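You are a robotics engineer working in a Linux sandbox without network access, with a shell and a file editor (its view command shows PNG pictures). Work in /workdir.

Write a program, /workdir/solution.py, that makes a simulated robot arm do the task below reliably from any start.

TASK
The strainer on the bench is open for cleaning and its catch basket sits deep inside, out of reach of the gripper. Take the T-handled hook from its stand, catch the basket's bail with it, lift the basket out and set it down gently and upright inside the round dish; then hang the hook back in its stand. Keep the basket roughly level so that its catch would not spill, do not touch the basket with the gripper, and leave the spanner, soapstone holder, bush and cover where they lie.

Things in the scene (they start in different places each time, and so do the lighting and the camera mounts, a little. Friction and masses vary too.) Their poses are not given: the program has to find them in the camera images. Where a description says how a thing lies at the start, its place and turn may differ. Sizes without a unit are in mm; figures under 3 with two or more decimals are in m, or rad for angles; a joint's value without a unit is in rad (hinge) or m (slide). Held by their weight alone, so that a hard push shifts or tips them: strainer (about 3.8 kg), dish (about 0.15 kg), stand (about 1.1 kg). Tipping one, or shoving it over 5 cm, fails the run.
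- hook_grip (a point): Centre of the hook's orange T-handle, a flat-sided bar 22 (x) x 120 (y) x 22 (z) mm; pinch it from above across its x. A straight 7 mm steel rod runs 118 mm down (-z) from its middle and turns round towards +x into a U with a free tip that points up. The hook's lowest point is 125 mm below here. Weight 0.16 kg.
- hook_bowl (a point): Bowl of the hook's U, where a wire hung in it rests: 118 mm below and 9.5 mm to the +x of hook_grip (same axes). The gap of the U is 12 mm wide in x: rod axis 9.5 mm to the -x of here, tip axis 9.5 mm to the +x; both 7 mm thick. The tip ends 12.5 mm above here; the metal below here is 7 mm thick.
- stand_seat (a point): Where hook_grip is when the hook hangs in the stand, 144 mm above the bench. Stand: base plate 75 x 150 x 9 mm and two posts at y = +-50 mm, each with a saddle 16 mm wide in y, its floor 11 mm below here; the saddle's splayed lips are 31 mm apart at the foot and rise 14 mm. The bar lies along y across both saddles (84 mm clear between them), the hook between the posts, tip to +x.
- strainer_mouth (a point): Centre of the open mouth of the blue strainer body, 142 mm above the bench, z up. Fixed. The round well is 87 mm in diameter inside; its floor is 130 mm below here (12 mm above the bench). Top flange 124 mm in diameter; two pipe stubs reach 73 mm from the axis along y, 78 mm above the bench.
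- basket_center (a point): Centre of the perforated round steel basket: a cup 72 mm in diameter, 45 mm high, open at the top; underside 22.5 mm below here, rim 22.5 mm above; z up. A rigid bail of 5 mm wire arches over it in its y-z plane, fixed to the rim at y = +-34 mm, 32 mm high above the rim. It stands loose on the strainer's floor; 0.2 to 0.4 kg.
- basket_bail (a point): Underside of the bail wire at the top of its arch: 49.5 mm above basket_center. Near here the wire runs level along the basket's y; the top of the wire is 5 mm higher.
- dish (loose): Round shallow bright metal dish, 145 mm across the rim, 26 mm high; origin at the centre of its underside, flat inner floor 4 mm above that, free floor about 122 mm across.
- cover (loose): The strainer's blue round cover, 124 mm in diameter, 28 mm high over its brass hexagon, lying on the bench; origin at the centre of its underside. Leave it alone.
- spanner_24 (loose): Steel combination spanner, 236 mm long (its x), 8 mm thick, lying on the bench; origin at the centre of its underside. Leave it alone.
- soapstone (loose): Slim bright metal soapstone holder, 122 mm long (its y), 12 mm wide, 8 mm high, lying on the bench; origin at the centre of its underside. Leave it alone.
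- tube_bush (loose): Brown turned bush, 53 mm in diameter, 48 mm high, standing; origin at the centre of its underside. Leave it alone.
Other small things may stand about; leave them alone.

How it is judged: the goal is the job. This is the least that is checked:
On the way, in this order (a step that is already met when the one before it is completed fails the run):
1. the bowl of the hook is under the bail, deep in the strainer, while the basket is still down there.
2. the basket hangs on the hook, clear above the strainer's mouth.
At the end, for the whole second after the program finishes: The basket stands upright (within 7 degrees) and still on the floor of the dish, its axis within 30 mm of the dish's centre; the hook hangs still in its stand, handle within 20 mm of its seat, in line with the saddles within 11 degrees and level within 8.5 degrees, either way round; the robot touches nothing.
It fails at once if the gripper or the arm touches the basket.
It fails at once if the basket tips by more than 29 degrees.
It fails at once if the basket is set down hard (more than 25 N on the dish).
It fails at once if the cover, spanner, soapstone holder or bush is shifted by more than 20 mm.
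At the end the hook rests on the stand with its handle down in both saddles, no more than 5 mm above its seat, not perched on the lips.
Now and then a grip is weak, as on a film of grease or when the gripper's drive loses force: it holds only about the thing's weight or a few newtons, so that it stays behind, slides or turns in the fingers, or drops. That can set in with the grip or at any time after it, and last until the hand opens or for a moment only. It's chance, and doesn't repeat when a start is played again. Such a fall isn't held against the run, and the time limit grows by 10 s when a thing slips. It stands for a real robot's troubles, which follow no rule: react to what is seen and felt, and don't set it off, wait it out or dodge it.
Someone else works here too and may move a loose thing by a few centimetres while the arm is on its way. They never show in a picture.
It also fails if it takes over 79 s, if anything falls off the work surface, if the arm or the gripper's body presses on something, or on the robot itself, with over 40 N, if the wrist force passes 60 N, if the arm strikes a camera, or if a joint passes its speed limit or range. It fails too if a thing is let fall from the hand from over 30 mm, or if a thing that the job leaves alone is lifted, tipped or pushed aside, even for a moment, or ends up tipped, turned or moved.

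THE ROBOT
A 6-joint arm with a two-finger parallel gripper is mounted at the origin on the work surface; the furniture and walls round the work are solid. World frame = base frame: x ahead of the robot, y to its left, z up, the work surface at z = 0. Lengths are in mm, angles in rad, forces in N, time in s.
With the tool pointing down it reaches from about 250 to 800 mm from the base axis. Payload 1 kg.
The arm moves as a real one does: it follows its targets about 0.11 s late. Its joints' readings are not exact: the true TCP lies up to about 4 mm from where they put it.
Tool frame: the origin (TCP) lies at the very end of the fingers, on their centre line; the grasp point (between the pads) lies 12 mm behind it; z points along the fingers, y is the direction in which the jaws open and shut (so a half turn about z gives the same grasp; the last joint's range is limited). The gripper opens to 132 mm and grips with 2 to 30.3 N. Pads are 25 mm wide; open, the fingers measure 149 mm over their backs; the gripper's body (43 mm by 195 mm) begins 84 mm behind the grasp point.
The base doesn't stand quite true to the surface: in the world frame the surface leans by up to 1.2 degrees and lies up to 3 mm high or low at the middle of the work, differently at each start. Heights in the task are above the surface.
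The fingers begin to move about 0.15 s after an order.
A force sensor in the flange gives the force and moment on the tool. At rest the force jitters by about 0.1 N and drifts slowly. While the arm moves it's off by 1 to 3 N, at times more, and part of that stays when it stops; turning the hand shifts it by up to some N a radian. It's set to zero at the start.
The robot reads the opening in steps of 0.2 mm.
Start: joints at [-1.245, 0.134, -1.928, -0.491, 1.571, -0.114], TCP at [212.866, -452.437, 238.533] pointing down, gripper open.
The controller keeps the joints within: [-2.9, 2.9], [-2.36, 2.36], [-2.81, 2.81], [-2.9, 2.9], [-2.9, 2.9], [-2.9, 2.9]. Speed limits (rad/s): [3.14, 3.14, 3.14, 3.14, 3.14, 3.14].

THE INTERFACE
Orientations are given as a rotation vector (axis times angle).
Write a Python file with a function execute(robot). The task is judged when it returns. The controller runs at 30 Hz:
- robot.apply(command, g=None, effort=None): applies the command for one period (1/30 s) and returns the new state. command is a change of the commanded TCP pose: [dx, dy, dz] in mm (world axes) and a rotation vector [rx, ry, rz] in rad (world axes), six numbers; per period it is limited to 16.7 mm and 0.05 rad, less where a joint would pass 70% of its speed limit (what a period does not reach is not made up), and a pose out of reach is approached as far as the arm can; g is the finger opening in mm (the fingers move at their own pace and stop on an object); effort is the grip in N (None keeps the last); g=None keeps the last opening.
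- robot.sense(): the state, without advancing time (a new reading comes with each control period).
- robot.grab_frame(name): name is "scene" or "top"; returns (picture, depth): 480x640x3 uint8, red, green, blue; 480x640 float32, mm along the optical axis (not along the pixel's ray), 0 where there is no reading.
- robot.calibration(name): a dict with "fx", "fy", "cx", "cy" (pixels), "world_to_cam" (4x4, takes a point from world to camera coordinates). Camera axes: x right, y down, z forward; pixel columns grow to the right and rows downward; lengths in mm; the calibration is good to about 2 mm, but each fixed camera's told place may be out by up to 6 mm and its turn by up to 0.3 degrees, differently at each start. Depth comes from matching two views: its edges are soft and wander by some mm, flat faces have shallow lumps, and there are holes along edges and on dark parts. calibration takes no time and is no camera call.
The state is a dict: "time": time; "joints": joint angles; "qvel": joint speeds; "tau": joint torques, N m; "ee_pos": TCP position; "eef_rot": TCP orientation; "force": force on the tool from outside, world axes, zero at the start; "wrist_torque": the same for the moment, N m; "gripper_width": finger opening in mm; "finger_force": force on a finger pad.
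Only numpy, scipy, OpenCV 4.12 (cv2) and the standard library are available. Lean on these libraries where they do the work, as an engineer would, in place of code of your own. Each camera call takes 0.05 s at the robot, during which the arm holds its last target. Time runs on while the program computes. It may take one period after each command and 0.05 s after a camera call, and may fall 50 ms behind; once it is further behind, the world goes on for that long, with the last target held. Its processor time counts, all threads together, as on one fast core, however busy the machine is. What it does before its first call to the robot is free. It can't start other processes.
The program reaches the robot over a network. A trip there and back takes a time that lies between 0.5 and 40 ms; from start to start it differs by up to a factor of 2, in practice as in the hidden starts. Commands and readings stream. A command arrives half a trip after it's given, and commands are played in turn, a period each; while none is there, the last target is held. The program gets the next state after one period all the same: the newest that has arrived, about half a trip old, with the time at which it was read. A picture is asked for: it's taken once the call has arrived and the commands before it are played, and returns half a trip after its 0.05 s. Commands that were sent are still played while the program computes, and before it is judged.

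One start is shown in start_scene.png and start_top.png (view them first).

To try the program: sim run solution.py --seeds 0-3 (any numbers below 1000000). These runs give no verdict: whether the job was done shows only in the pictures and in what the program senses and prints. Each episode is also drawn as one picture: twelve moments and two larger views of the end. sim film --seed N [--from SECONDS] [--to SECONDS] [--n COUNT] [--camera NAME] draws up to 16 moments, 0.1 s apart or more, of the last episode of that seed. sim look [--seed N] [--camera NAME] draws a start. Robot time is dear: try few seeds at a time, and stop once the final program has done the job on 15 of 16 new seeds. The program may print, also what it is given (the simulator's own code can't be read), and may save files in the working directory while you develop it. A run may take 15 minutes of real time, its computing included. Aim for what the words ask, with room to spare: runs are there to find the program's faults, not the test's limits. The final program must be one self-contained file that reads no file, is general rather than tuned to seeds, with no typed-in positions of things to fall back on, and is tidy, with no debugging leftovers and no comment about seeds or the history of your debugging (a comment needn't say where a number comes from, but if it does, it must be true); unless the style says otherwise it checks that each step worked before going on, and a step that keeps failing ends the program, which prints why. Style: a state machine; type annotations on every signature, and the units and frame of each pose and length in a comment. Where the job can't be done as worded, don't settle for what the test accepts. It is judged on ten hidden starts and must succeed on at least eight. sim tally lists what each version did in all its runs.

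View /workdir/start_scene.png

View /workdir/start_top.png

```bash
cd /workdir; ls -la; sim --help; sim run --help; sim film --help; sim look --help; nproc; python3 -V
```

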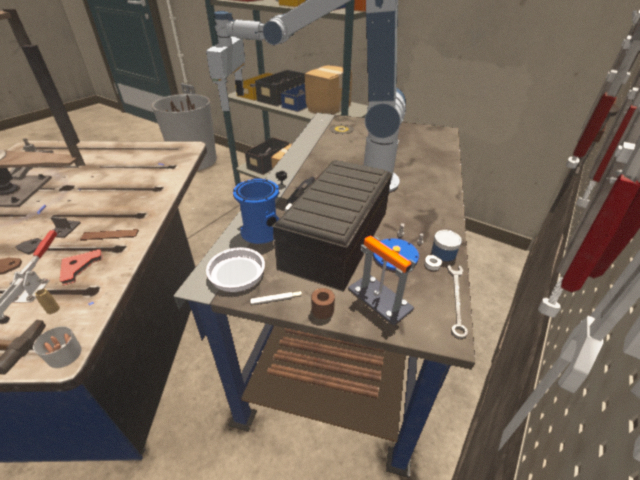

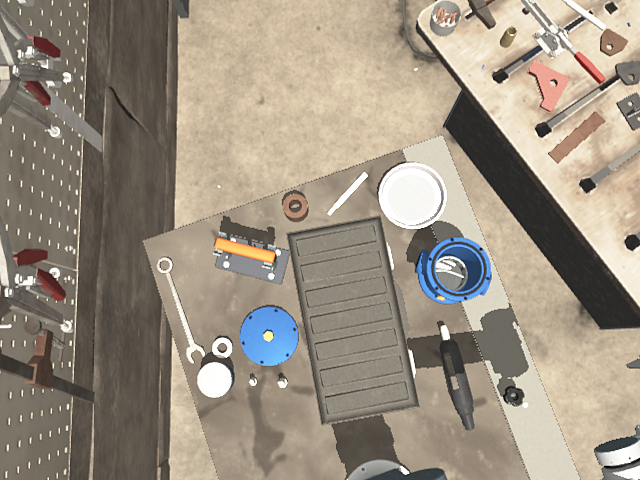

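```text
total 964
drwxr-xr-x  3 agent agent   4096 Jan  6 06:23 .
drwxr-xr-x 23 root  root    4096 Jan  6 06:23 ..
drwxr-xr-x  2 agent agent   4096 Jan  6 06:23 pics
-rw-r--r--  1 agent agent 495929 Jan  1  1970 start_scene.png
-rw-r--r--  1 agent agent 472938 Jan  1  1970 start_top.png
usage: sim [-h] {run,look,film,tally} ...

positional arguments:
  {run,look,film,tally}

options:
  -h, --help            show this help message and exit
usage: sim run [-h] [--seeds SEEDS] [--film] program

positional arguments:
  program

options:
  -h, --help     show this help message and exit
  --seeds SEEDS
  --film
usage: sim film [-h] [--seed SEED] [--from START] [--to STOP] [--n N]
                [--camera CAMERA]

options:
  -h, --help       show this help message and exit
  --seed SEED
  --from START
  --to STOP
  --n N
  --camera CAMERA
usage: sim look [-h] [--seed SEED] [--camera CAMERA]

options:
  -h, --help       show this help message and exit
  --seed SEED
  --camera CAMERA
4
Python 3.13.15
```

```bash
cd /workdir; mkdir -p data; cat > grab.py <<'E'
import numpy as np, os, time, pickle
def execute(robot):
    d={}
    for n in ("scene","top"):
        d[n]=[robot.grab_frame(n) for _ in range(4)]
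        d[n+"_cal"]=robot.calibration(n)
    d["s"]=robot.sense()
    k=len(os.listdir("data"))
    pickle.dump(d,open("data/g%d_%d.pkl"%(k,time.time_ns()%100000),"wb"))
    print(k,d["s"],d["top_cal"],d["scene_cal"])
E
for s in 0 1 2 3 4 5; do sim run grab.py --seeds $s; done; ls data pics
```

```text
seed 0: ran (1.72 s)
  peaks (forces smoothed over 0.04 s; joint_speed as a share of its limit): {'wrist_N': 0.04, 'joint_speed': 0.0}
  printed:
    0 {'time': 0.4167, 'joints': array([-1.24477375,  0.13447841, -1.92820791, -0.49063867,  1.57082124,
           -0.11381182]), 'qvel': array([-4.13745686e-04, -1.65868469e-06,  8.59599515e-04, -3.82963386e-04,
           -3.66451044e-04,  4.14591689e-04]), 'tau': array([ -0.11439826, -12.16441142,  12.9428161 ,  -1.91142271,
            -0.03715713,   0.06299292]), 'ee_pos': array([ 212.82168776, -452.25027072,  238.09383272]), 'eef_rot': array([-2.65186359e+00,  1.68290258e+00,  1.50426905e-03]), 'force': array([-0.17880751, -0.05967814, -0.12707219]), 'wrist_torque': array([0.00178796, 0.00484508, 0.0120439 ]), 'finger_force': 0.0, 'gripper_width': 131.88} {'fx': 666.7762160588628, 'fy': 666.7762160588628, 'cx': 312.25841828213925, 'cy': 243.10002419870372, 'world_to_cam': array([[ 2.64685426e-03, -9.99954657e-01, -9.14756269e-03,
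             1.31086663e+02],
           [-9.92530576e-01, -1.51127069e-03, -1.21986769e-01,
             5.15509137e+02],
           [ 1.21967413e-01,  9.40211686e-03, -9.92489572e-01,
             1.36235114e+03],
           [ 0.00000000e+00,  0.00000000e+00,  0.00000000e+00,
             1.00000000e+00]])} {'fx': 359.54224541480903, 'fy': 359.54224541480903, 'cx': 324.5850961319409, 'cy': 243.34676363283722, 'world_to_cam': array([[-4.86072386e-01,  8.73902606e-01, -5.27931723e-03,
             1.41321111e+02],
           [ 5.29513556e-01,  2.89703585e-01, -7.97299960e-01,
            -1.91896382e+02],
           [-6.95233076e-01, -3.90340964e-01, -6.03560189e-01,
             1.29456345e+03],
           [ 0.00000000e+00,  0.00000000e+00,  0.00000000e+00,
             1.00000000e+00]])}
1 run
seed 1: ran (1.77 s, 0.05 s of it while the program computed)
  peaks (forces smoothed over 0.04 s; joint_speed as a share of its limit): {'wrist_N': 0.01, 'joint_speed': 0.0}
  printed:
    1 {'time': 0.4167, 'joints': array([-1.24479263,  0.13448275, -1.92934646, -0.49059903,  1.57079205,
           -0.11378012]), 'qvel': array([-0.00052866, -0.00018672,  0.00033933, -0.0012339 ,  0.00024369,
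           -0.00014334]), 'tau': array([ 1.40921612e-01, -1.87697327e+01,  9.61662694e+00, -1.90448430e+00,
           -1.02731908e-02, -2.31723921e-03]), 'ee_pos': array([ 212.66859016, -451.84632918,  237.57575012]), 'eef_rot': array([-2.65121208,  1.68258315,  0.00297721]), 'force': array([ 0.37202885,  0.40657706, -0.25224009]), 'wrist_torque': array([ 0.00419301, -0.00014039, -0.00581111]), 'finger_force': 0.0, 'gripper_width': 131.88} {'fx': 666.7762160588628, 'fy': 666.7762160588628, 'cx': 312.25841828213925, 'cy': 243.10002419870372, 'world_to_cam': array([[-1.91370193e-02, -9.99797690e-01,  6.19305026e-03,
             1.23942962e+02],
           [-9.96502041e-01,  1.85692306e-02, -8.14792322e-02,
             4.79134903e+02],
           [ 8.13477480e-02, -7.73065687e-03, -9.96655799e-01,
             1.37737349e+03],
           [ 0.00000000e+00,  0.00000000e+00,  0.00000000e+00,
             1.00000000e+00]])} {'fx': 359.54224541480903, 'fy': 359.54224541480903, 'cx': 324.5850961319409, 'cy': 243.34676363283722, 'world_to_cam': array([[-5.07559398e-01,  8.61575077e-01,  8.47608173e-03,
             1.52044030e+02],
           [ 5.26089804e-01,  3.17683634e-01, -7.88864137e-01,
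            -2.38749556e+02],
           [-6.82358392e-01, -3.95936227e-01, -6.14509177e-01,
             1.30984167e+03],
           [ 0.00000000e+00,  0.00000000e+00,  0.00000000e+00,
             1.00000000e+00]])}
1 run
seed 2: ran (1.72 s)
  peaks (forces smoothed over 0.04 s; joint_speed as a share of its limit): {'wrist_N': 0.01, 'joint_speed': 0.0}
  printed:
    2 {'time': 0.425, 'joints': array([-1.24477152,  0.13446949, -1.92933867, -0.4906225 ,  1.57079256,
           -0.1137805 ]), 'qvel': array([ 3.37220492e-04,  1.87550048e-04,  1.55174763e-04,  4.80844971e-04,
           -5.49541033e-04, -8.99914493e-05]), 'tau': array([ -0.12915895, -12.14743406,   9.59706551,  -1.93609085,
            -0.04112774,  -0.06423284]), 'ee_pos': array([ 212.68083936, -451.84952429,  237.58946605]), 'eef_rot': array([-2.6512535 ,  1.68256948,  0.00292239]), 'force': array([-0.14771983, -0.06804383,  0.07608907]), 'wrist_torque': array([ 0.00760985, -0.0106899 ,  0.00705391]), 'finger_force': 0.0, 'gripper_width': 131.88} {'fx': 666.7762160588628, 'fy': 666.7762160588628, 'cx': 312.25841828213925, 'cy': 243.10002419870372, 'world_to_cam': array([[-2.92260090e-02, -9.99367668e-01, -2.02510605e-02,
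             1.35203440e+02],
           [-9.92067115e-01,  3.14787080e-02, -1.21704272e-01,
             4.94842987e+02],
           [ 1.22264791e-01,  1.65334811e-02, -9.92359796e-01,
             1.38404078e+03],
           [ 0.00000000e+00,  0.00000000e+00,  0.00000000e+00,
             1.00000000e+00]])} {'fx': 359.54224541480903, 'fy': 359.54224541480903, 'cx': 324.5850961319409, 'cy': 243.34676363283722, 'world_to_cam': array([[-5.15843441e-01,  8.56472746e-01,  1.89731160e-02,
             1.63537886e+02],
           [ 5.32081527e-01,  3.37666776e-01, -7.76447292e-01,
            -2.17717115e+02],
           [-6.71412535e-01, -3.90429999e-01, -6.29896518e-01,
             1.28536164e+03],
           [ 0.00000000e+00,  0.00000000e+00,  0.00000000e+00,
             1.00000000e+00]])}
1 run
seed 3: ran (1.72 s)
  peaks (forces smoothed over 0.04 s; joint_speed as a share of its limit): {'wrist_N': 0.02, 'joint_speed': 0.0}
  printed:
    3 {'time': 0.4167, 'joints': array([-1.244749  ,  0.13446092, -1.92934488, -0.49060571,  1.5708077 ,
           -0.1137948 ]), 'qvel': array([ 4.24351093e-04, -3.80081198e-05, -7.79067432e-05,  4.79197539e-04,
            4.66850559e-04,  3.43803021e-04]), 'tau': array([ -0.23028714, -18.87767898,   9.55971145,  -1.90391754,
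            -0.08084313,   0.03368692]), 'ee_pos': array([ 212.69224138, -451.83816513,  237.58832269]), 'eef_rot': array([-2.65126686,  1.68250951,  0.00292508]), 'force': array([-0.2139173 ,  0.20338954, -0.07025133]), 'wrist_torque': array([ 0.00023719, -0.01203897,  0.00357238]), 'finger_force': 0.0, 'gripper_width': 131.88} {'fx': 666.7762160588628, 'fy': 666.7762160588628, 'cx': 312.25841828213925, 'cy': 243.10002419870372, 'world_to_cam': array([[-1.23192207e-02, -9.99875122e-01, -9.89830081e-03,
             1.25964035e+02],
           [-9.92072168e-01,  1.34599954e-02, -1.24946557e-01,
             4.91899077e+02],
           [ 1.25064185e-01,  8.28058454e-03, -9.92114097e-01,
             1.37516521e+03],
           [ 0.00000000e+00,  0.00000000e+00,  0.00000000e+00,
             1.00000000e+00]])} {'fx': 359.54224541480903, 'fy': 359.54224541480903, 'cx': 324.5850961319409, 'cy': 243.34676363283722, 'world_to_cam': array([[-4.98963407e-01,  8.66564815e-01,  1.00468549e-02,
             1.31777306e+02],
           [ 5.41275094e-01,  3.20675197e-01, -7.77295755e-01,
            -2.17168931e+02],
           [-6.76798929e-01, -3.82404026e-01, -6.29055141e-01,
             1.29872650e+03],
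           [ 0.00000000e+00,  0.00000000e+00,  0.00000000e+00,
             1.00000000e+00]])}
1 run
seed 4: ran (1.72 s)
  peaks (forces smoothed over 0.04 s; joint_speed as a share of its limit): {'wrist_N': 0.01, 'joint_speed': 0.0}
  printed:
    4 {'time': 0.4167, 'joints': array([-1.24480313,  0.13447962, -1.92934965, -0.49061124,  1.57080622,
           -0.11380686]), 'qvel': array([ 6.80647418e-05, -9.62180422e-04,  2.11229152e-04,  1.01801634e-03,
            9.19540633e-05, -1.57710358e-05]), 'tau': array([ 1.31883098e-01, -1.88780661e+01,  9.50164364e+00, -1.99435760e+00,
            7.68497576e-03,  1.23169627e-02]), 'ee_pos': array([ 212.6672181 , -451.84899526,  237.57777496]), 'eef_rot': array([-2.65122286,  1.68255981,  0.00294835]), 'force': array([-0.05487187,  0.00827594,  0.10880169]), 'wrist_torque': array([-0.00173931, -0.00584745,  0.00733715]), 'finger_force': 0.0, 'gripper_width': 131.88} {'fx': 666.7762160588628, 'fy': 666.7762160588628, 'cx': 312.25841828213925, 'cy': 243.10002419870372, 'world_to_cam': array([[-3.26870102e-02, -9.99427276e-01,  8.75666056e-03,
             1.26747181e+02],
           [-9.93105506e-01,  3.14909280e-02, -1.12914900e-01,
             5.15865603e+02],
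           [ 1.12574475e-01, -1.23871383e-02, -9.93566075e-01,
             1.36169755e+03],
           [ 0.00000000e+00,  0.00000000e+00,  0.00000000e+00,
             1.00000000e+00]])} {'fx': 359.54224541480903, 'fy': 359.54224541480903, 'cx': 324.5850961319409, 'cy': 243.34676363283722, 'world_to_cam': array([[-5.28861916e-01,  8.48662964e-01,  8.73199857e-03,
             1.72457869e+02],
           [ 5.21030085e-01,  3.32777886e-01, -7.85993975e-01,
            -2.18747334e+02],
           [-6.69949793e-01, -4.11132646e-01, -6.18172486e-01,
             1.31935062e+03],
           [ 0.00000000e+00,  0.00000000e+00,  0.00000000e+00,
             1.00000000e+00]])}
1 run
seed 5: ran (1.71 s)
  peaks (forces smoothed over 0.04 s; joint_speed as a share of its limit): {'wrist_N': 0.01, 'joint_speed': 0.0}
  printed:
    5 {'time': 0.4083, 'joints': array([-1.24479479,  0.13446224, -1.92931398, -0.49060401,  1.57077911,
           -0.11379815]), 'qvel': array([-5.43915550e-05, -5.47089856e-04,  1.68432511e-04, -3.29961874e-04,
            1.54900794e-04,  2.23976726e-04]), 'tau': array([ -0.03556525, -12.05393169,   9.58866215,  -1.96549038,
             0.07465508,   0.01373078]), 'ee_pos': array([ 212.66927646, -451.86042715,  237.60123479]), 'eef_rot': array([-2.65126472,  1.68258703,  0.00291919]), 'force': array([ 0.33877315,  0.12687674, -0.13125213]), 'wrist_torque': array([-0.00130419, -0.00682225,  0.01108782]), 'finger_force': 0.0, 'gripper_width': 131.88} {'fx': 666.7762160588628, 'fy': 666.7762160588628, 'cx': 312.25841828213925, 'cy': 243.10002419870372, 'world_to_cam': array([[-1.97776886e-02, -9.99682500e-01, -1.56122472e-02,
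             1.26579253e+02],
           [-9.91365897e-01,  2.16328918e-02, -1.29327789e-01,
             5.02217134e+02],
           [ 1.29624466e-01,  1.29196447e-02, -9.91478987e-01,
             1.37940571e+03],
           [ 0.00000000e+00,  0.00000000e+00,  0.00000000e+00,
             1.00000000e+00]])} {'fx': 359.54224541480903, 'fy': 359.54224541480903, 'cx': 324.5850961319409, 'cy': 243.34676363283722, 'world_to_cam': array([[-5.18738149e-01,  8.54928212e-01,  2.91280907e-03,
             1.62605356e+02],
           [ 5.19716627e-01,  3.18046003e-01, -7.92932133e-01,
            -2.07654882e+02],
           [-6.78826458e-01, -4.09810312e-01, -6.09303002e-01,
             1.30367862e+03],
           [ 0.00000000e+00,  0.00000000e+00,  0.00000000e+00,
             1.00000000e+00]])}
1 run
data:
g0_50045.pkl
g1_16227.pkl
g2_85415.pkl
g3_39556.pkl
g4_25933.pkl
g5_7137.pkl

pics:
```

```bash
cd /workdir; cat > v.py <<'E'
import pickle,glob,numpy as np,cv2
def load(k): return pickle.load(open(glob.glob(f"data/g{k}_*")[0],"rb"))
def cloud(dep,c):
    v,u=np.mgrid[:480,:640]
    P=np.stack([(u-c['cx'])/c['fx']*dep,(v-c['cy'])/c['fy']*dep,dep],-1)
    T=np.linalg.inv(c['world_to_cam']); return P@T[:3,:3].T+T[:3,3]
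def hm(z,lo=-10,hi=170):
    return cv2.applyColorMap(np.clip((z-lo)/(hi-lo)*255,0,255).astype(np.uint8),cv2.COLORMAP_TURBO)
E
python3 - <<'E'
from v import *
D=[load(k) for k in range(6)]
t=[d['top'][0][0][100:480,100:580,::-1] for d in D]
cv2.imwrite('a.png',np.vstack([np.hstack(t[:3]),np.hstack(t[3:])]))
t=[cv2.resize(d['scene'][0][0][130:380,160:500,::-1],None,fx=1.5,fy=1.5) for d in D]
cv2.imwrite('b.png',np.vstack([np.hstack(t[:3]),np.hstack(t[3:])]))
t=[]
for d in D:
    dep=d['top'][0][1]; h=hm(cloud(dep,d['top_cal'])[...,2]); h[dep==0]=0; t.append(h[100:480,100:580])
cv2.imwrite('c.png',np.vstack([np.hstack(t[:3]),np.hstack(t[3:])]))
for d in D: print(np.linalg.inv(d['top_cal']['world_to_cam'])[:3,3],np.linalg.inv(d['scene_cal']['world_to_cam'])[:3,3])
E
```

View /workdir/a.png

View /workdir/b.png

View /workdir/c.png

```text
[ 345.14916841  119.05080833 1416.20371913] [1070.32735642  437.41332907  629.09406415]
[ 367.78457639  125.66872279 1411.0392319 ] [1096.55653736  463.46324649  615.28002527]
[ 325.64945369   96.65791603 1436.42894604] [1063.211116   435.2938355  637.4961317]
[ 317.56724579  107.94017405 1427.02871943] [1062.27689292  452.08535541  646.84214737]
[ 363.15957086  127.2970391  1410.07552065] [1089.07901236  468.86377835  642.14626184]
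[ 321.57965649   97.85322303 1434.57859261] [1077.24283423  461.28884033  629.20542817]
```

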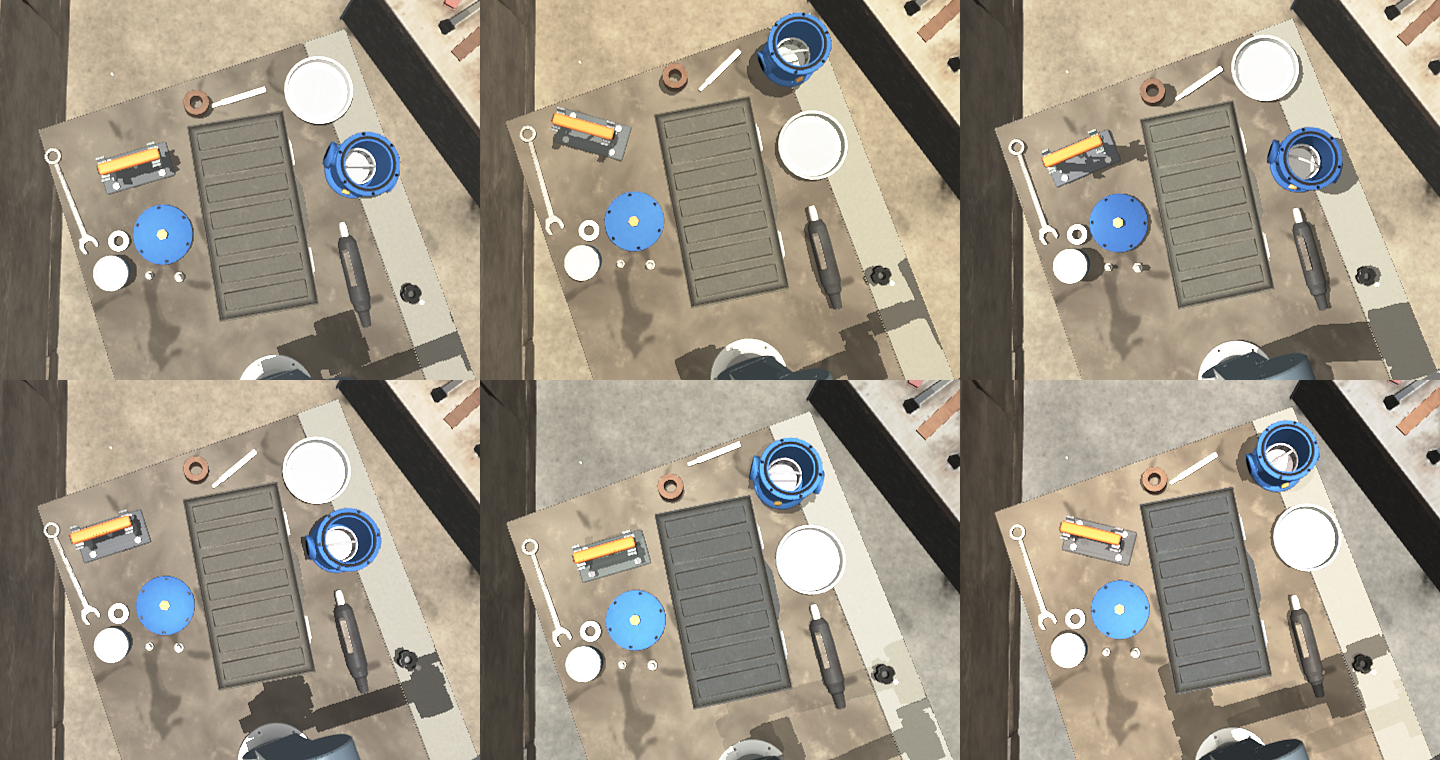

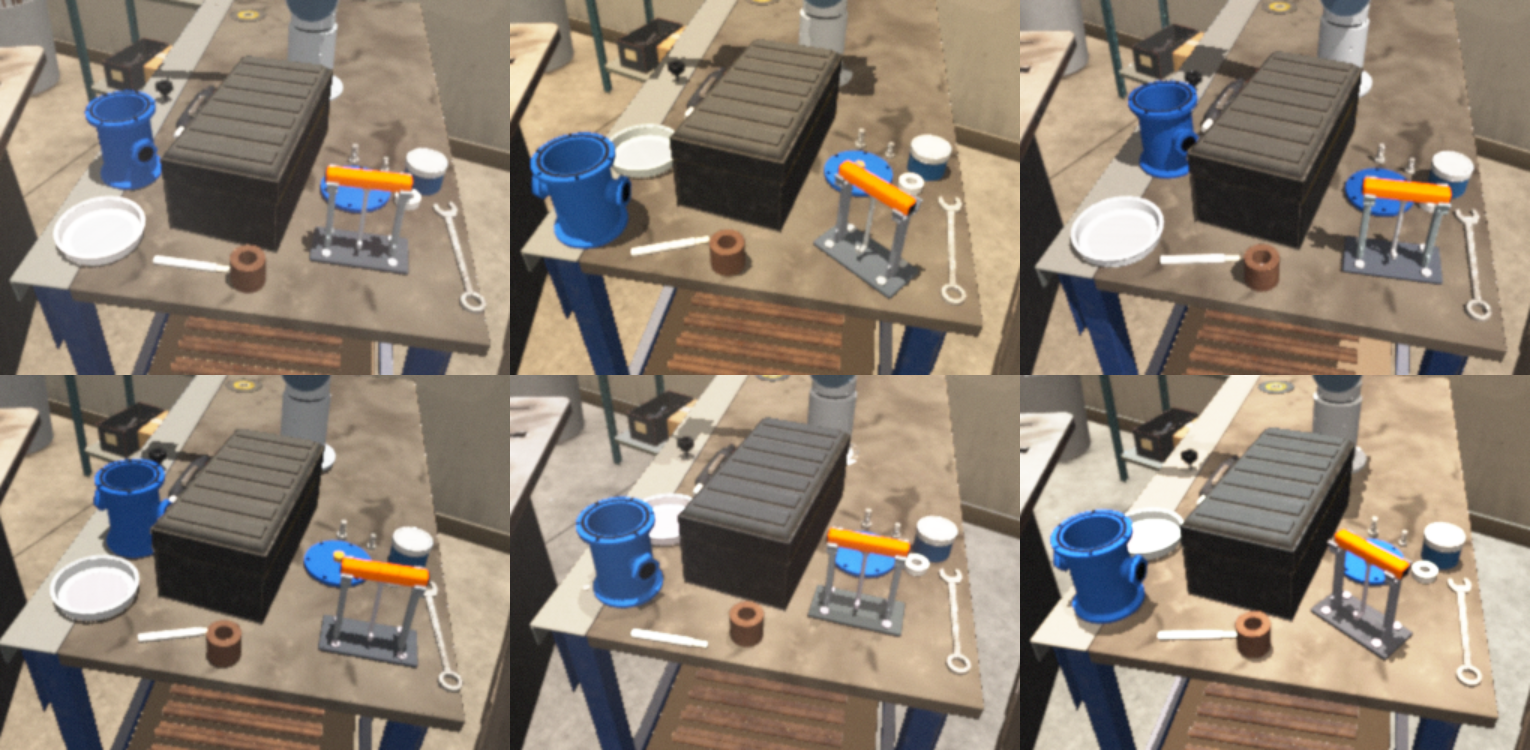

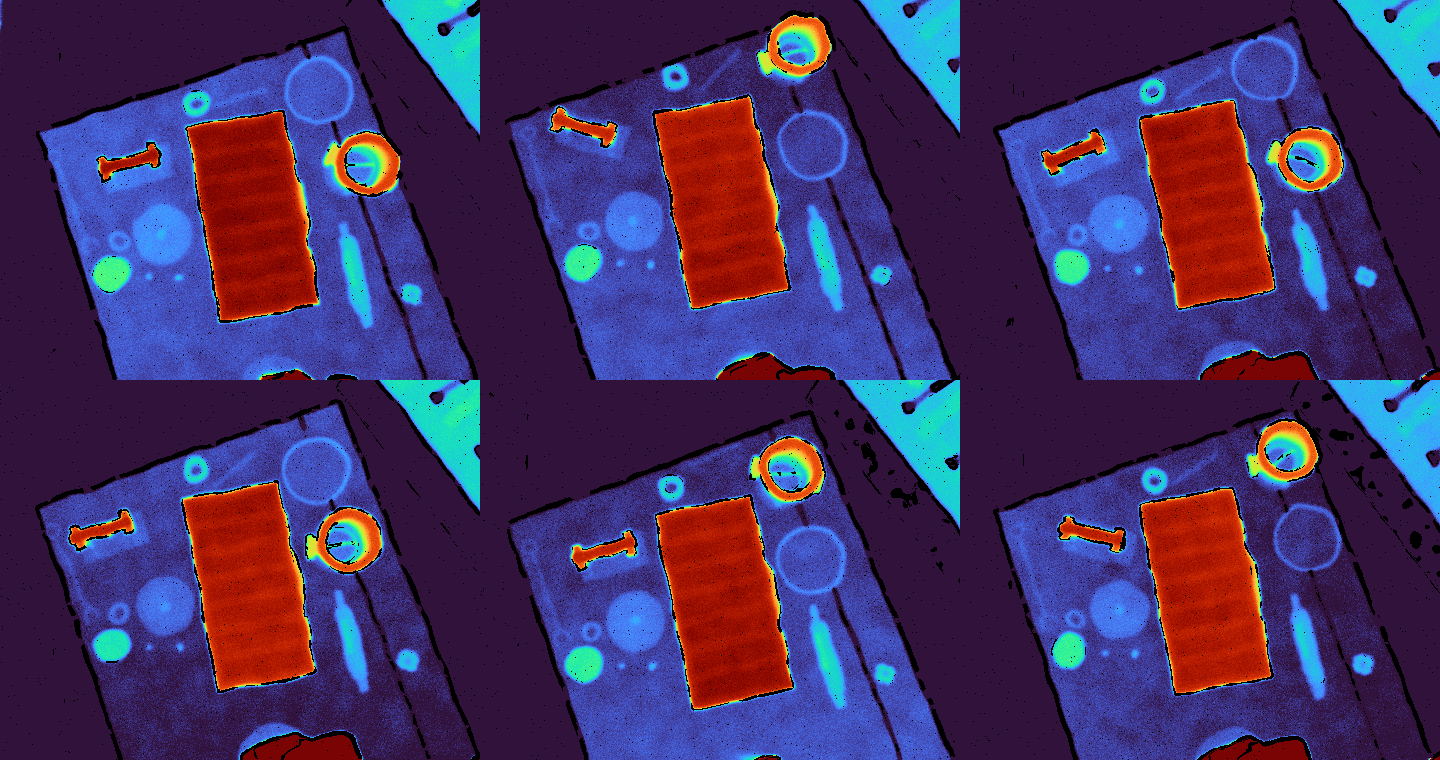

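```bash
cd /workdir; python3 - <<'E'
from v import *
D=[load(k) for k in range(6)]
cs=[(365,163),(319,46),(350,160),(349,160),(311,89),(328,72)]
r1=[];r2=[];r3=[]
for d,(u,v) in zip(D,cs):
    u+=97;v+=100
    z=lambda a:cv2.resize(a[v-36:v+36,u-36:u+36],None,fx=4,fy=4,interpolation=cv2.INTER_CUBIC)
    r1.append(z(d['top'][0][0][...,::-1]))
    r2.append(z(np.mean([f[0] for f in d['top']],0).astype(np.uint8)[...,::-1]))
    dep=np.median([f[1] for f in d['top']],0); h=hm(cloud(dep,d['top_cal'])[...,2]); h[dep==0]=0
    r3.append(z(h))
cv2.imwrite('a.png',np.vstack([np.hstack(r) for r in (r1,r2,r3)]))
cs=[(130,160),(104,125),(113,153),(101,150),(125,169),(132,153)]
cs2=[(405,280),(400,280),(415,285),(415,290),(398,272),(395,275)]
r1=[];r2=[];r3=[];r4=[]
for d,(u,v),(a,b) in zip(D,cs,cs2):
    u+=103;v+=103
    z=lambda a:cv2.resize(a[v-48:v+48,u-48:u+48],None,fx=3,fy=3,interpolation=cv2.INTER_CUBIC)
    r1.append(z(d['top'][0][0][...,::-1]))
    u,v=a,b
    r2.append(z(np.mean([f[0] for f in d['scene']],0).astype(np.uint8)[...,::-1]))
    dep=np.median([f[1] for f in d['scene']],0); h=hm(cloud(dep,d['scene_cal'])[...,2]); h[dep==0]=0
    r3.append(z(h))
cv2.imwrite('b.png',np.vstack([np.hstack(r) for r in (r1,r2,r3)]))
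E
```

View /workdir/a.png

View /workdir/b.png

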